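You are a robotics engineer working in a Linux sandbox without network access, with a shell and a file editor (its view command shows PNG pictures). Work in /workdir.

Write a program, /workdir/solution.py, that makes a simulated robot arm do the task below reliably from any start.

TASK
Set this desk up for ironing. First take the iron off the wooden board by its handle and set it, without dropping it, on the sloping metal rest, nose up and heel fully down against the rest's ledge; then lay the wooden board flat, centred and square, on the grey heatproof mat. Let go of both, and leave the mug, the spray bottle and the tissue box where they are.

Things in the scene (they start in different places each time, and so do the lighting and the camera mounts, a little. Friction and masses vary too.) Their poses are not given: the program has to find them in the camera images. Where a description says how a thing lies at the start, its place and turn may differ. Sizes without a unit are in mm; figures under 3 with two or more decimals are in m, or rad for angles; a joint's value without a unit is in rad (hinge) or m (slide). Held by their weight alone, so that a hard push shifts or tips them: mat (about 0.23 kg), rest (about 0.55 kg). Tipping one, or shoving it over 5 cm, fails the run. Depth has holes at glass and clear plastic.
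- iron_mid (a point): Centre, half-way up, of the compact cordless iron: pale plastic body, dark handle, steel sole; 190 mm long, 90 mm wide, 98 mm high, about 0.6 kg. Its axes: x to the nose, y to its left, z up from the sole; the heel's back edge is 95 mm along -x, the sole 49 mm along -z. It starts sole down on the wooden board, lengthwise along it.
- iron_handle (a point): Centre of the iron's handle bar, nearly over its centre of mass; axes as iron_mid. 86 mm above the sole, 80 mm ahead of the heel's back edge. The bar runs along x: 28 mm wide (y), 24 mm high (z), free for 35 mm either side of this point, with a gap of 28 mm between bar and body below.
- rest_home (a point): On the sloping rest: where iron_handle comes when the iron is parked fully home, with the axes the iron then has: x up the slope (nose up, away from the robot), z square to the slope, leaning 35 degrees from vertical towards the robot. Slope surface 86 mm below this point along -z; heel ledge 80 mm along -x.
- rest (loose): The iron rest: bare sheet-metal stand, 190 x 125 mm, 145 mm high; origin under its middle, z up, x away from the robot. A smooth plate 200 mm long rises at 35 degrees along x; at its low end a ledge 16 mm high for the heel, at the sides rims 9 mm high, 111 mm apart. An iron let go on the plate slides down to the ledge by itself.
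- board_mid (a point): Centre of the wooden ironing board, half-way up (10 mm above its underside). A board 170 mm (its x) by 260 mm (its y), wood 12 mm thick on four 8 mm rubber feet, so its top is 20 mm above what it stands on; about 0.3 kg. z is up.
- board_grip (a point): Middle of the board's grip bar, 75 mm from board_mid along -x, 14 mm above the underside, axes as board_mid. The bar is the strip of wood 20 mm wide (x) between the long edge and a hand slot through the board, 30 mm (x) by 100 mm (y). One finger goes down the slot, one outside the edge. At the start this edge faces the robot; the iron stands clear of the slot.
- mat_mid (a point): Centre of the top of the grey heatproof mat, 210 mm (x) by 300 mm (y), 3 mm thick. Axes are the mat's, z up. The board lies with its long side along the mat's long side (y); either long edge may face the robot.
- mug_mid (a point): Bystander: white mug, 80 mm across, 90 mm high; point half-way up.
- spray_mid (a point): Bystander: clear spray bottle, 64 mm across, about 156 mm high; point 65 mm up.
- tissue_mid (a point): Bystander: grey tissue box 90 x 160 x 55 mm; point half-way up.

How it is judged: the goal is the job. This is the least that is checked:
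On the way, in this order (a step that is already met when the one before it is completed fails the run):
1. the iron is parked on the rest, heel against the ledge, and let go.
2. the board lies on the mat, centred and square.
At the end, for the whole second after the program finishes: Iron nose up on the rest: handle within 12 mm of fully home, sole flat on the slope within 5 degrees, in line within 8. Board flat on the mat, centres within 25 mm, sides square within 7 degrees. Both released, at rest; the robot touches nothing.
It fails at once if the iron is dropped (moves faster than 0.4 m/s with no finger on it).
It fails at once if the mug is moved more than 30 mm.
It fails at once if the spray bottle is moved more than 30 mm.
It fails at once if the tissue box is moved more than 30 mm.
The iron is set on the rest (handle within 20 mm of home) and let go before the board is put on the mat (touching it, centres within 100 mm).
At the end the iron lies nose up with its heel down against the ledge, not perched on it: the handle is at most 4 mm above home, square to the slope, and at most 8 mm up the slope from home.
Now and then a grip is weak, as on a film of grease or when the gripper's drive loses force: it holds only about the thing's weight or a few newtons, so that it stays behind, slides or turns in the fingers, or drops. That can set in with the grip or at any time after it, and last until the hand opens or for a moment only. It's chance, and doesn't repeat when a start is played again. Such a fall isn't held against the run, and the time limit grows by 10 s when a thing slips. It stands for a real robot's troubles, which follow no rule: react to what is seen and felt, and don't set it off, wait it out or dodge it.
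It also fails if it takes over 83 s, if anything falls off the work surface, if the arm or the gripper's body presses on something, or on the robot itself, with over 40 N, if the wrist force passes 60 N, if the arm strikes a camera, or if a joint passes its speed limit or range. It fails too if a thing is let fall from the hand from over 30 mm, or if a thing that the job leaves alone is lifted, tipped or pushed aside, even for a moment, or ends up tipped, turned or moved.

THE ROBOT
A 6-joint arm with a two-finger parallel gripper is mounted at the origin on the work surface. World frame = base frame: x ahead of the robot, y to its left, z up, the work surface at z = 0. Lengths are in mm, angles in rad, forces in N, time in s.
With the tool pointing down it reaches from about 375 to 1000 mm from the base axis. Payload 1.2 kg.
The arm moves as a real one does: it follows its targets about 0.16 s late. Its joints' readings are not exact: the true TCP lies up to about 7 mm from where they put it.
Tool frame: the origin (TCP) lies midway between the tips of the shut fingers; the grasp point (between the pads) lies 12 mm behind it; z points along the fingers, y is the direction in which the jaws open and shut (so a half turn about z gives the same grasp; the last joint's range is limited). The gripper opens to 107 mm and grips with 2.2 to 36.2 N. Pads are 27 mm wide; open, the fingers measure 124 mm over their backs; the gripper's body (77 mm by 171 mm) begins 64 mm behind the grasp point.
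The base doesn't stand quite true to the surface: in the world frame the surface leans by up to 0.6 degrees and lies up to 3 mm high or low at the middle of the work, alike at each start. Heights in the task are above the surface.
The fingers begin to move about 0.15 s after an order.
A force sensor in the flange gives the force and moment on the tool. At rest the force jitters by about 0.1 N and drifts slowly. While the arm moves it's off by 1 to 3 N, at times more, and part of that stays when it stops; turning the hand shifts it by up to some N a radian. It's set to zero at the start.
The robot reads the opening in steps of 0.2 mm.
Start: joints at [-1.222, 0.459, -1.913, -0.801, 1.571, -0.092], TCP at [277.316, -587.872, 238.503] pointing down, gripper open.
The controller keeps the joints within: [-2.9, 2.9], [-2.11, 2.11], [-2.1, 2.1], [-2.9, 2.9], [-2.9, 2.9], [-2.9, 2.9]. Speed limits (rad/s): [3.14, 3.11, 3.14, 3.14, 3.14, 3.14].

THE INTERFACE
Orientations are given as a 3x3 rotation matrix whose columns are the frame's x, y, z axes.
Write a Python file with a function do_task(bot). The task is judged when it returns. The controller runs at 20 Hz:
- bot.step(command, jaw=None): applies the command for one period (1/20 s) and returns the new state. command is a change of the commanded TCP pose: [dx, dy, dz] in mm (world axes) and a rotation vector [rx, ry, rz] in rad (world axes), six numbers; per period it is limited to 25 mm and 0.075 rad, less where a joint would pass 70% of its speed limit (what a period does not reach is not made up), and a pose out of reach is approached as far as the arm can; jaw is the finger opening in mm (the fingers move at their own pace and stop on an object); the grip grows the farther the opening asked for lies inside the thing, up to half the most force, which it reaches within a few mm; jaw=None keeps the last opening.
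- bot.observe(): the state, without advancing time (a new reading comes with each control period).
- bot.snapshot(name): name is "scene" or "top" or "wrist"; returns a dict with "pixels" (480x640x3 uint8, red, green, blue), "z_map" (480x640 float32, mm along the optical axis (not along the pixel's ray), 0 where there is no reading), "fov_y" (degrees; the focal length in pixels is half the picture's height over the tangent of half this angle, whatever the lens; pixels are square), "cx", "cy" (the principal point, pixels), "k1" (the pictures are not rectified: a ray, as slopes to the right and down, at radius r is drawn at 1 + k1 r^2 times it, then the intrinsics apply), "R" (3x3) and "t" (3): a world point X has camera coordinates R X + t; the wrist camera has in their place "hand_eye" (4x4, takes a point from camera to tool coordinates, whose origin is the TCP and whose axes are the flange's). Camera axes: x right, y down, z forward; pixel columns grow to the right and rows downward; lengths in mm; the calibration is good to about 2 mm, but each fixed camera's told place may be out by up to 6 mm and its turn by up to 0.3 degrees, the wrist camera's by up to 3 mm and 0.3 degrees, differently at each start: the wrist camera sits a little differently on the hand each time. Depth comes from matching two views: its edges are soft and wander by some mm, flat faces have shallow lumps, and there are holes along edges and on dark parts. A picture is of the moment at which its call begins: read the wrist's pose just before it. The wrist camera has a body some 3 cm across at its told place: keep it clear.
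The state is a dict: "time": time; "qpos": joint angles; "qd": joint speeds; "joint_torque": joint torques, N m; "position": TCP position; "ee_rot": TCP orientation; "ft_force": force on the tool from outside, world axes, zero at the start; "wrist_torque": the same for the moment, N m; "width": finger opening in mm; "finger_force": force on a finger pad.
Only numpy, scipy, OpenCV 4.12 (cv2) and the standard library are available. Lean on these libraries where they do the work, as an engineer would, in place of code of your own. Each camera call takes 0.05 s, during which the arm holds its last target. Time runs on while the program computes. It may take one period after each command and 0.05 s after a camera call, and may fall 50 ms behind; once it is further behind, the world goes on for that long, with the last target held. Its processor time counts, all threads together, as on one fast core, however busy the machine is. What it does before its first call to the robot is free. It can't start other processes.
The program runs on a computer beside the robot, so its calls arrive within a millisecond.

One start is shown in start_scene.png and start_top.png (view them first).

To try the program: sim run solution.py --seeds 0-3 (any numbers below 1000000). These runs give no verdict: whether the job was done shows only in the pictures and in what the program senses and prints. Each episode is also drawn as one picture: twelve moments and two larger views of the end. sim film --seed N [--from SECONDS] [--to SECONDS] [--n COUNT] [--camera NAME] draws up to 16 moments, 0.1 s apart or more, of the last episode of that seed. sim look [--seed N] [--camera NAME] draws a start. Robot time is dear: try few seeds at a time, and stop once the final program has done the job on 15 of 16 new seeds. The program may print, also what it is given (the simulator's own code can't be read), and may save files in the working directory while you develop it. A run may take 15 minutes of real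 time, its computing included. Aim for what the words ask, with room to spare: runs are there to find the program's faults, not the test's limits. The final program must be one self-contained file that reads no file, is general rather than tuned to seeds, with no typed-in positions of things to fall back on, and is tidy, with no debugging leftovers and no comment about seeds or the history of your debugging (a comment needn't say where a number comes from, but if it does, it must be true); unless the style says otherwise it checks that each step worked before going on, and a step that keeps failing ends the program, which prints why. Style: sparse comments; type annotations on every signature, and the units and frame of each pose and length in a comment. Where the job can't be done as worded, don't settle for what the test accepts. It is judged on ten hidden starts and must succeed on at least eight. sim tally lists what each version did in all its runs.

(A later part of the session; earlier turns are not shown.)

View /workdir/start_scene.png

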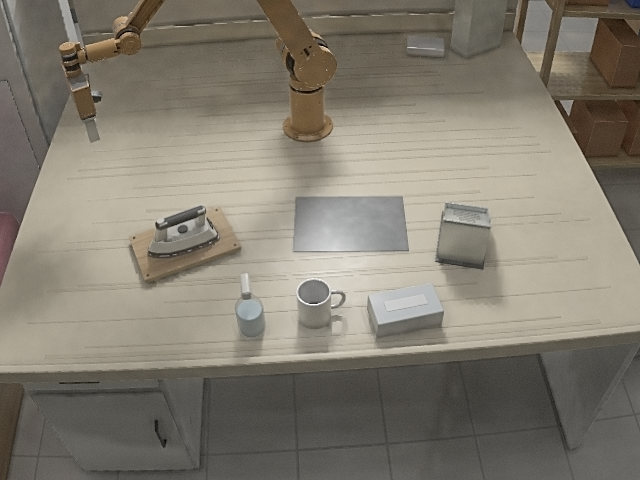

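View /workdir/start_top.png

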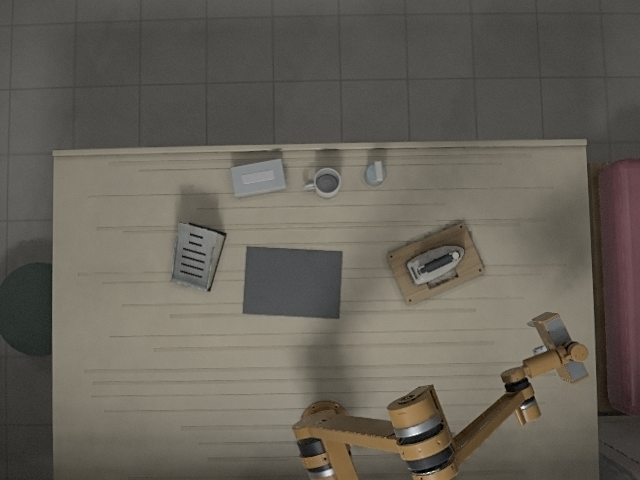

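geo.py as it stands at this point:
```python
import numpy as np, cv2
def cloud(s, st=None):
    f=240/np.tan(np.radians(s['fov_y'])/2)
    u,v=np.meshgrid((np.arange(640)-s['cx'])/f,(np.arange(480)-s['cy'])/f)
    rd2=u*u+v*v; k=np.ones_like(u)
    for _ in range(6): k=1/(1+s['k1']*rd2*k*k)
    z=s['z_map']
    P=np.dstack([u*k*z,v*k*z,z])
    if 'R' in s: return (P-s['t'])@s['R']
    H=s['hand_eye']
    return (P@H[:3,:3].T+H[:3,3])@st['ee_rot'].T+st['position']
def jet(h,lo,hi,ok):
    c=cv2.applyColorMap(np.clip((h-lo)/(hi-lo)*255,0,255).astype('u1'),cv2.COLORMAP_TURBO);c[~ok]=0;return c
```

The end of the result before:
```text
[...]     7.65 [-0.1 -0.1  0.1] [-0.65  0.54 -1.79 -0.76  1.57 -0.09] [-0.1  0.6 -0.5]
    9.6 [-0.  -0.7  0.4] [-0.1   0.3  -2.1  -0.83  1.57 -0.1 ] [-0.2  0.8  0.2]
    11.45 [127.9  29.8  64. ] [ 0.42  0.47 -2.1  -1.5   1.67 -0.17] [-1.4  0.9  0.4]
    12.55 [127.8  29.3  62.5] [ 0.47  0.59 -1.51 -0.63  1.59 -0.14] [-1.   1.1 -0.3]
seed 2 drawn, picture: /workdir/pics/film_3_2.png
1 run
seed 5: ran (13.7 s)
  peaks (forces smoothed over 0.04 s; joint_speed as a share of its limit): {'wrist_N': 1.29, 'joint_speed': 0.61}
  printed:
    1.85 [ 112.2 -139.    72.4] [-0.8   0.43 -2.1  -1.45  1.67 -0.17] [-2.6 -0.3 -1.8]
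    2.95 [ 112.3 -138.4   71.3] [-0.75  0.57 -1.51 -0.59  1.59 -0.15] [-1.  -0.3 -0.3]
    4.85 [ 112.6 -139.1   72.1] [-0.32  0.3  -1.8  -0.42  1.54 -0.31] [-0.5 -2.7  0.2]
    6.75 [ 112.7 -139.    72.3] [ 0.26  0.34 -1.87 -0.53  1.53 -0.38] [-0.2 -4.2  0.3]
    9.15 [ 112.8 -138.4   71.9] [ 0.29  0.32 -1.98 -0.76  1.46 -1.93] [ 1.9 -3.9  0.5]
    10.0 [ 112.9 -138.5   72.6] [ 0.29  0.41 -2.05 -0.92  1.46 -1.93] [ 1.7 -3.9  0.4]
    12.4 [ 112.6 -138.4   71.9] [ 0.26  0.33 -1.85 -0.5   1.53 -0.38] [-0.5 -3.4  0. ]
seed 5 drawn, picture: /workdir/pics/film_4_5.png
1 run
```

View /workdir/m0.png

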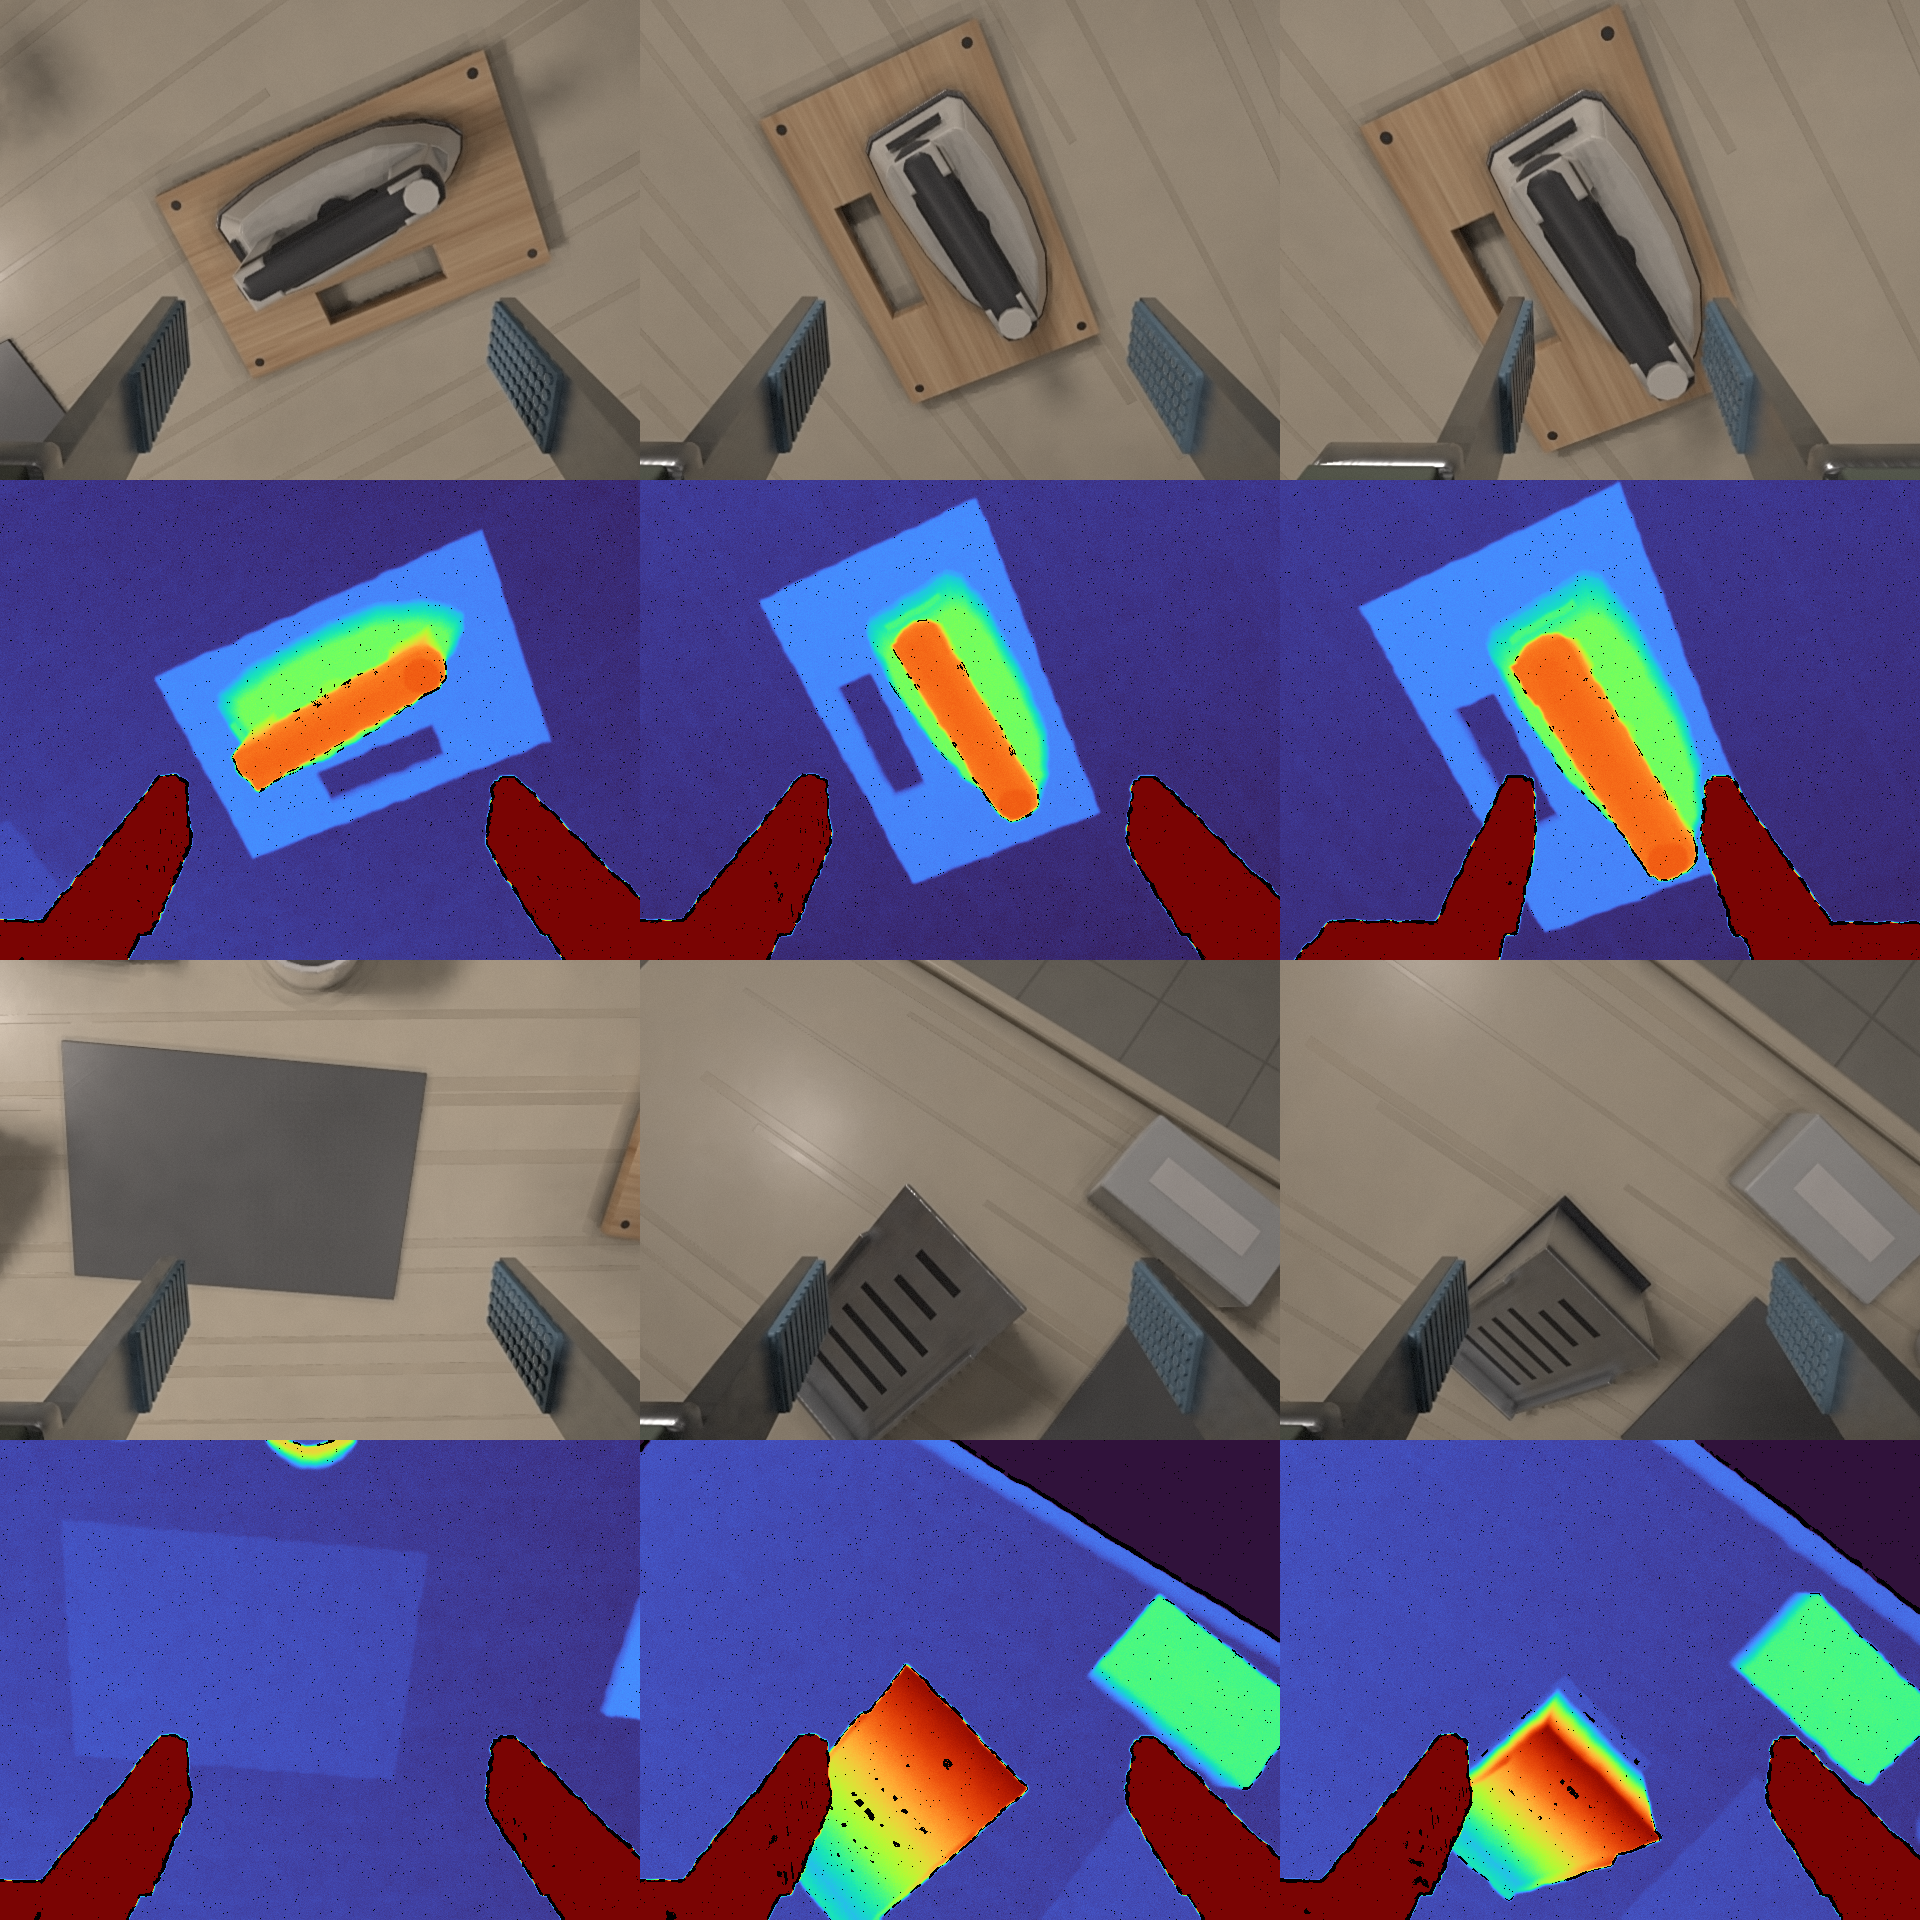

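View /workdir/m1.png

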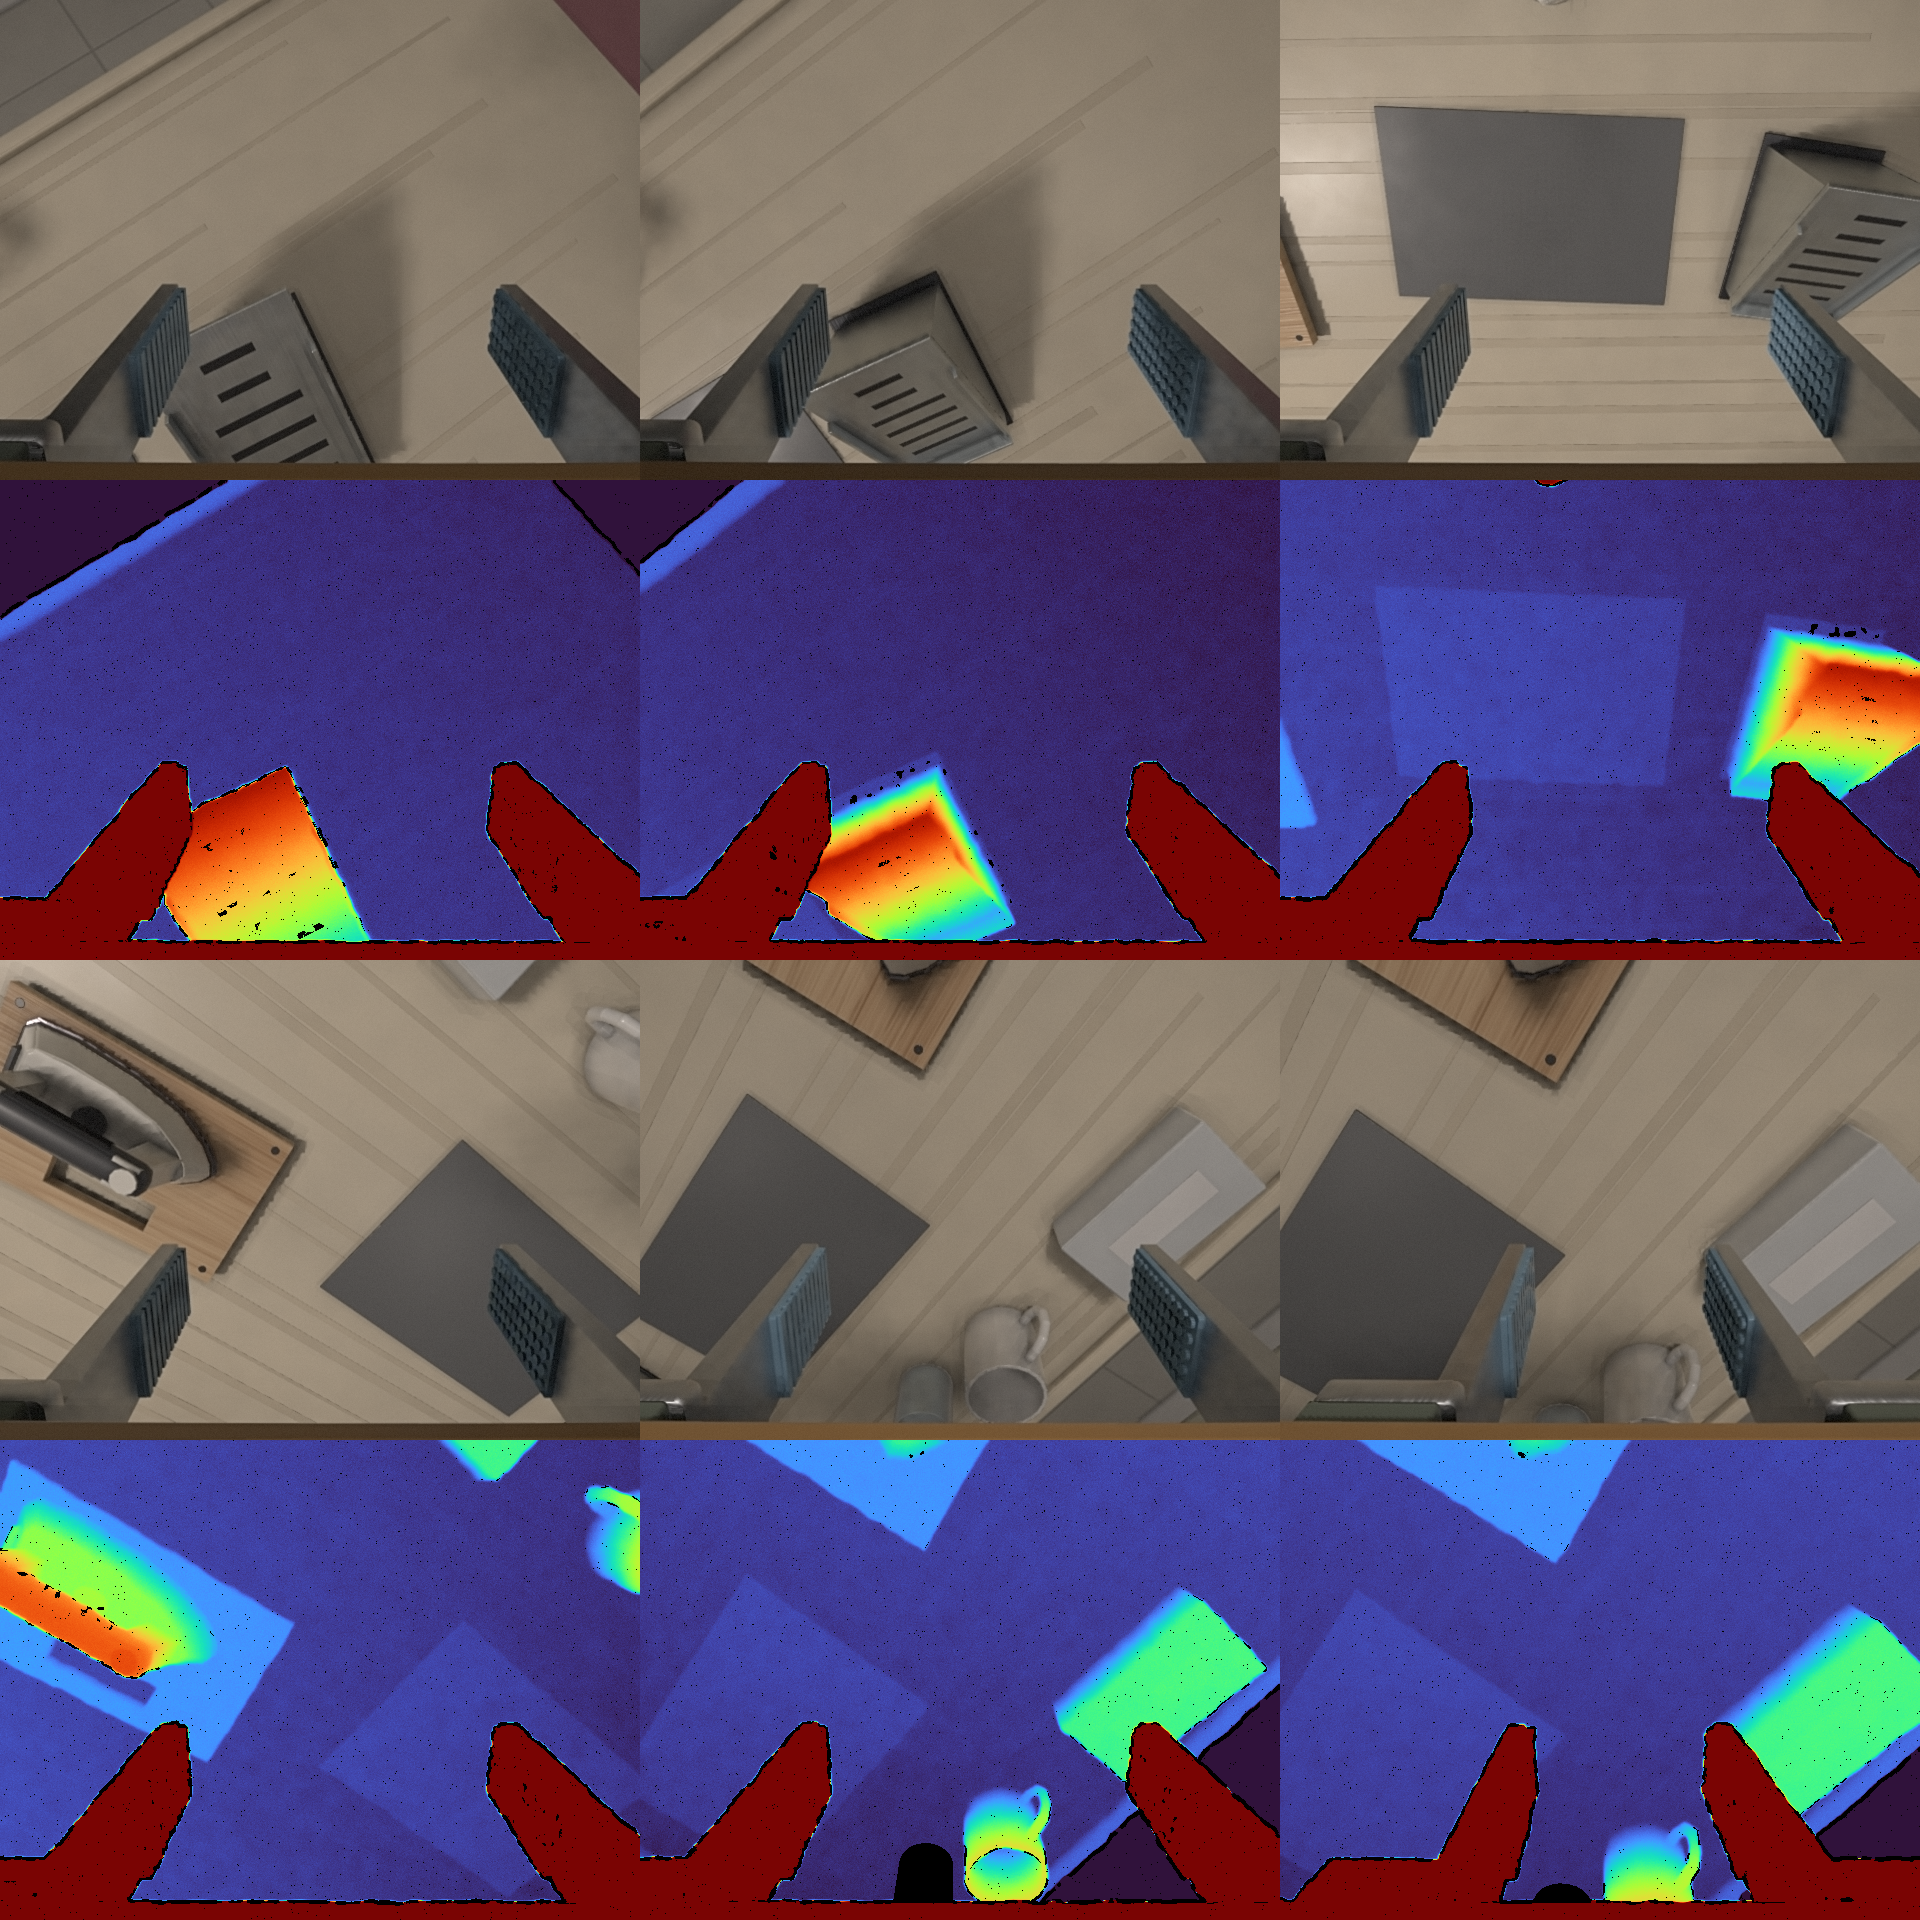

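```bash
cd /workdir; cat > kin.py <<'E'
import pickle,glob,numpy as np
from scipy.spatial.transform import Rotation as Rot
from scipy.optimize import least_squares
L=sum([pickle.load(open(f,'rb'))['log'] for f in glob.glob('data/w_*.pkl')],[])
q=np.array([s['qpos'] for s in L]);p=np.array([s['position'] for s in L]);R=np.array([s['ee_rot'] for s in L])
e=lambda a,v:Rot.from_euler(a,v)
import itertools
for s5,ax in itertools.product((1,-1),'xz'):
  Rr=e('z',q[:,0])*e('y',q[:,1]-q[:,2]+q[:,3]-np.pi/2)*e(ax,s5*(q[:,4]-np.pi/2))*e('z',-q[:,5])*e('x',np.pi)
  print(s5,ax,(Rr.inv()*Rot.from_matrix(R)).magnitude().max())
R1=e('z',q[:,0]);R2=R1*e('y',q[:,1]);R3=R2*e('y',-q[:,2]);R4=R3*e('y',q[:,3]-np.pi/2)
cols=[np.tile([0,0,1.],(len(q),1)),R1.apply([1,0,0]),R1.apply([0,1,0]),R2.apply([0,0,1]),R2.apply([1,0,0]),R3.apply([0,0,1]),R3.apply([1,0,0]),R4.apply([1,0,0]),R4.apply([0,0,1]),R[:,:,2]]
A=np.stack([c.ravel() for c in cols],1);x=np.linalg.lstsq(A,p.ravel(),rcond=None)[0];print(x.round(2),abs(A@x-p.ravel()).max())
E
python3 kin.py
python3 -c "
from geo import *
import pickle,glob
r=[]
for k,f in enumerate(sorted(glob.glob('data/w_*.pkl'))):
  d=pickle.load(open(f,'rb'))
  print(d['shots'][0][2]['hand_eye'].round(3))
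  for n,st,s in d['shots']:
    T=cloud(s,dict(ee_rot=np.eye(3),position=np.zeros(3)))
    m=(s['z_map']>0)&(T[...,2]<15)&(T[...,2]>-50)
    o=[]
    for sg in(-1,1):
      q=T[m&(T[...,1]*sg>0)]
      b=q[(q[:,2]>-25)&(q[:,2]<-8)]
      o+=[np.percentile(q[:,2],99),np.percentile(b[:,0],[5,80,95]),np.median(b[(abs(b[:,0])<7)][:,1])]
    print(n,st['width'],*[np.round(x,1) for x in o])
    if n=='iron0':
      q=T[m];im=np.zeros((700,1900,3),'u1')
      for a,b,ox,w in((1,2,500,1),(0,2,1150,q[:,1]>0),(1,0,1400,(q[:,2]>-25)&(q[:,1]>0))):
        qq=q if w is 1 else q[w]
        im[np.clip((qq[:,b]*7+450).astype(int),0,699),np.clip((qq[:,a]*7+ox).astype(int),0,1899)]=255
        im[450,ox-100:ox+100]=(0,0,255);im[:,ox]=(0,0,255)
      r.append(im)
cv2.imwrite('m.png',np.vstack(r))
" 2>/dev/null
```

View /workdir/m.png

```text
1 x 6.801125562305808e-16
1 z 0.16559593336293965
-1 x 0.23425500731947319
-1 z 0.16559593336293962
[263.58   0.    59.96 518.4    0.   379.15  -0.   153.79   0.   217.79] 1.7053025658242404e-12
[[-0.00000e+00 -9.58000e-01 -2.88000e-01  7.98550e+01]
 [ 1.00000e+00 -0.00000e+00  1.00000e-03 -6.68800e+00]
 [-1.00000e-03 -2.88000e-01  9.58000e-01 -1.58695e+02]
 [ 0.00000e+00  0.00000e+00  0.00000e+00  1.00000e+00]]
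iron0 106.78599999999999 1.8 [-13.   10.9  11.6] -52.4 3.1 [-12.2  10.4  11.2] 54.5
iron1 106.78599999999999 3.5 [-12.5  10.9  11.6] -52.3 1.7 [-11.8  10.4  11.1] 54.4
iron2 59.92 4.1 [-13.8  11.3  11.8] -28.8 4.2 [-12.4  10.7  11.2] 31.1
mat 106.78599999999999 2.3 [-12.5  10.8  11.5] -52.4 1.1 [-12.1  10.4  11.1] 54.3
rest_t 106.78599999999999 3.8 [-12.7  11.   11.6] -52.5 4.2 [-12.3  10.4  11. ] 54.4
rest 106.78599999999999 1.8 [-12.4  11.   11.6] -52.4 1.1 [-12.   10.4  11.1] 54.5
[[-0.00000e+00 -9.58000e-01 -2.88000e-01  7.98550e+01]
 [ 1.00000e+00 -0.00000e+00  1.00000e-03 -6.69000e+00]
 [-1.00000e-03 -2.88000e-01  9.58000e-01 -1.58696e+02]
 [ 0.00000e+00  0.00000e+00  0.00000e+00  1.00000e+00]]
rest_t 106.78599999999999 2.8 [-9.8 15.1 15.8] -52.0 2.6 [-8.  14.8 15.5] 54.5
rest 106.78599999999999 3.6 [-8.2 15.  15.7] -52.1 2.5 [-7.9 14.6 15.4] 54.6
mat 106.78599999999999 4.2 [-8.1 15.1 15.7] -52.0 3.5 [-7.5 14.7 15.5] 54.5
iron0 106.78599999999999 3.8 [-9.  15.1 15.7] -52.1 2.0 [-7.6 14.7 15.5] 54.6
iron1 106.78599999999999 1.7 [-8.5 15.1 15.7] -52.1 2.7 [-7.6 14.7 15.5] 54.6
iron2 59.92 1.5 [-9.4 15.5 15.9] -28.5 4.7 [-9.5 14.9 15.6] 31.4
```

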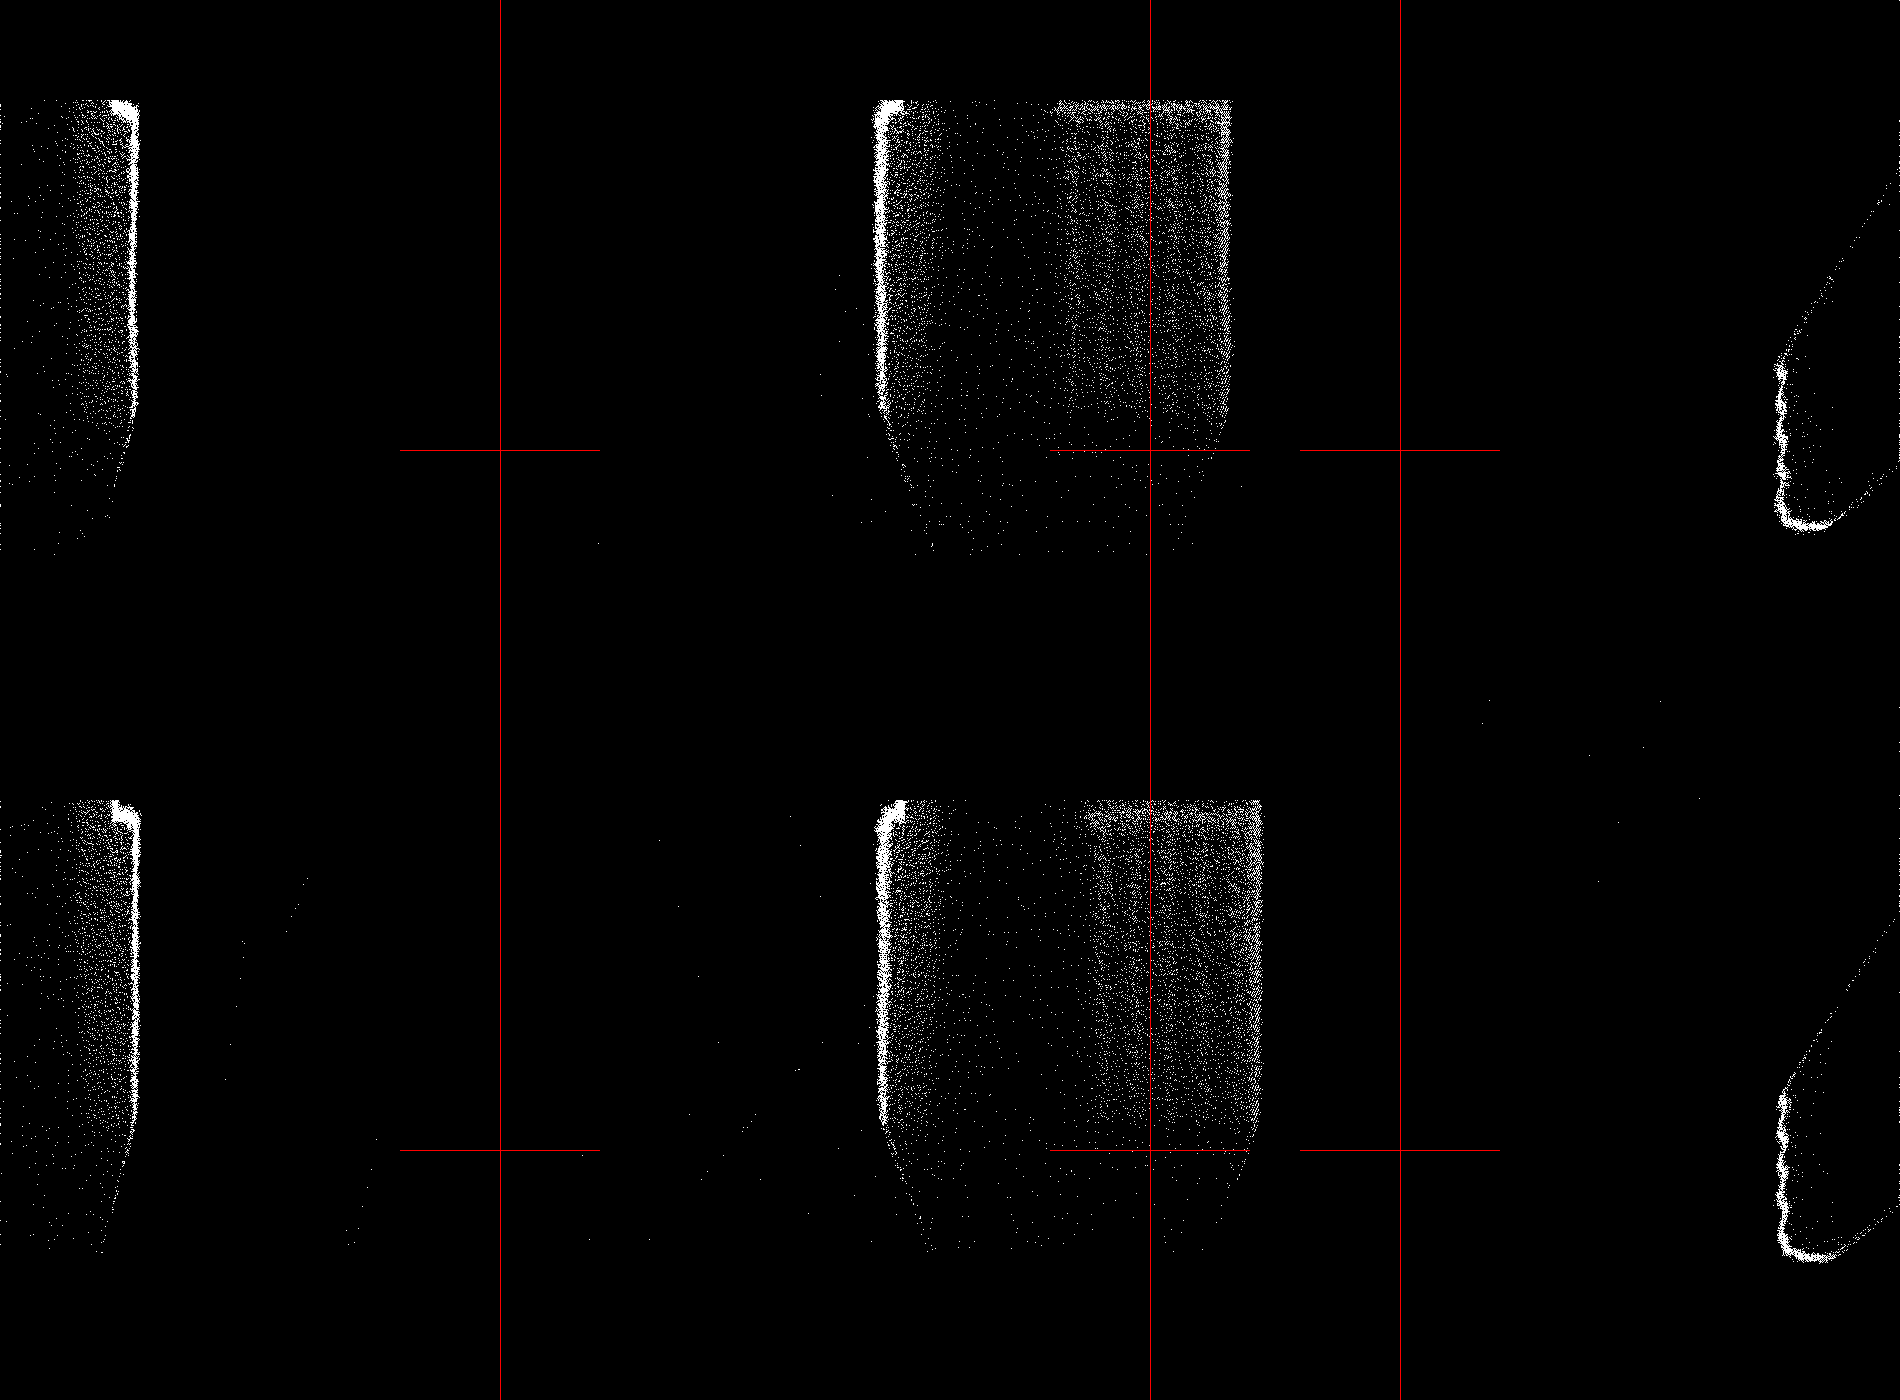

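```bash
cd /workdir; cat > cap.py <<'E'
import pickle, numpy as np
def do_task(bot):
    s=bot.snapshot('top')
    pickle.dump(dict(top=s),open('data/t_%d.pkl'%int(abs(s['t'][0]*1e4)),'wb'))
E
sim run cap.py --seeds 10-23 | tail -1
cat > coarse.py <<'E'
from geo import *
import pickle,glob
from scipy import ndimage as ndi
r=[]
for f in sorted(glob.glob('data/*.pkl')):
    s=pickle.load(open(f,'rb'))['top'];P=cloud(s)
    m=(P[...,2]>38)&(P[...,2]<190)&(P[...,0]>300)&(s['z_map']>0)
    lab,n=ndi.label(ndi.binary_opening(m));o={}
    for i in range(1,n+1):
        q=P[lab==i]
        if len(q)<900: continue
        hi=np.percentile(q[:,2],97);c=q[:,:2].mean(0)
        if hi>128:
            g=np.linalg.lstsq(np.c_[q[:,:2],np.ones(len(q))],q[:,2],rcond=None)[0];o['rest']=(*c,np.hypot(*c),np.degrees(np.arctan2(g[1],g[0])))
        elif hi>95: o['iron']=(*c,np.hypot(*c))
    hsv=cv2.cvtColor(cv2.blur(s['pixels'],(3,3)),cv2.COLOR_RGB2HSV)
    for nm,m in(('board',(hsv[...,1]>75)&(abs(P[...,2]-20)<20)),('mat',(hsv[...,1]<25)&(abs(P[...,2])<20))):
        lab,n=ndi.label(ndi.binary_opening(ndi.binary_closing(m&(P[...,0]>300))));k=np.bincount(lab.ravel())[1:].argmax()+1
        c,sz,a=cv2.minAreaRect(P[(lab==k)&(s['z_map']>0)][:,:2].astype('f4'));o[nm]=(*c,np.hypot(*c),(a+45)%90-45,min(sz),max(sz))
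    print(*[f"{k} {np.round(o[k]).astype(int)}" for k in sorted(o)])
    r.append(s['pixels'][120:340,120:520,::-1])
cv2.imwrite('m.png',np.vstack([np.hstack(r[i:i+4]) for i in range(0,16,4)]))
E
python3 coarse.py
```

View /workdir/m.png

View /workdir/pics/film_3_2.png

```text
14 run
board [ 568 -290  637  -16  175  262] iron [ 571 -277  634] mat [537  31 538   6 211 301] rest [518 379 642   9]
board [ 627 -238  670   32  170  267] iron [ 597 -218  635] mat [530 105 540  -7 212 301] rest [563 396 689  -7]
board [ 497 -477  689   -3  107  166] iron [ 529 -389  657] mat [500   8 500  -4 212 302] rest [529 363 641   6]
board [573 278 637 -17 169 264] iron [603 278 664] mat [604 -59 607  -6 211 303] rest [ 529 -341  630   -6]
board [490 313 581  -6 175 273] iron [508 301 590] mat [ 465 -118  480   -6  207  298] rest [ 565 -366  673   -3]
board [564 380 680   4 168 261] iron [566 371 677] mat [513 -11 513   2 210 301] rest [ 502 -369  623  -18]
board [ 571 -310  650   36  172  266] iron [ 576 -271  637] mat [445  27 446  -2 210 302] rest [549 341 646   9]
board [ 521 -426  673   -4  173  258] iron [ 552 -412  689] mat [505  27 506  -5 216 307] rest [550 382 670   2]
board [506 455 681   5 173 267] iron [538 451 702] mat [501 -87 508   5 214 305] rest [ 536 -363  647  -18]
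board [483 388 620  -1 159 258] mat [528 -38 529  -6 212 302] rest [493 382 623 164]
board [452 408 609   7 173 272] mat [529 -78 535   0 211 302] rest [473 399 619  68]
board [ 476 -436  646  -19  173  268] iron [ 508 -416  656] mat [501 -43 503  -5 209 299] rest [530 357 639   4]
board [498 424 654  -7 169 261] iron [513 450 683] mat [440  69 446  -6 206 296] rest [ 538 -342  638   15]
board [ 453 -339  566  -17  155  167] iron [ 488 -288  567] mat [474 625 785   2 316 355] rest [506 394 641  20]
board [517 239 569   5  79 154] iron [539 338 636] mat [542  25 543  -1 213 302] rest [ 549 -386  671   -4]
board [539 414 680  22 168 262] iron [560 404 691] mat [440 -61 444  -6 216 306] rest [ 539 -384  662    6]
board [ 564 -392  687   -9  172  266] iron [ 589 -375  698] mat [552  78 558  -6 217 308] rest [547 387 670  -6]
board [447 262 518   3 108 144] iron [461 346 576] mat [508 -65 512  -3 214 308] rest [ 506 -346  613  -14]
```

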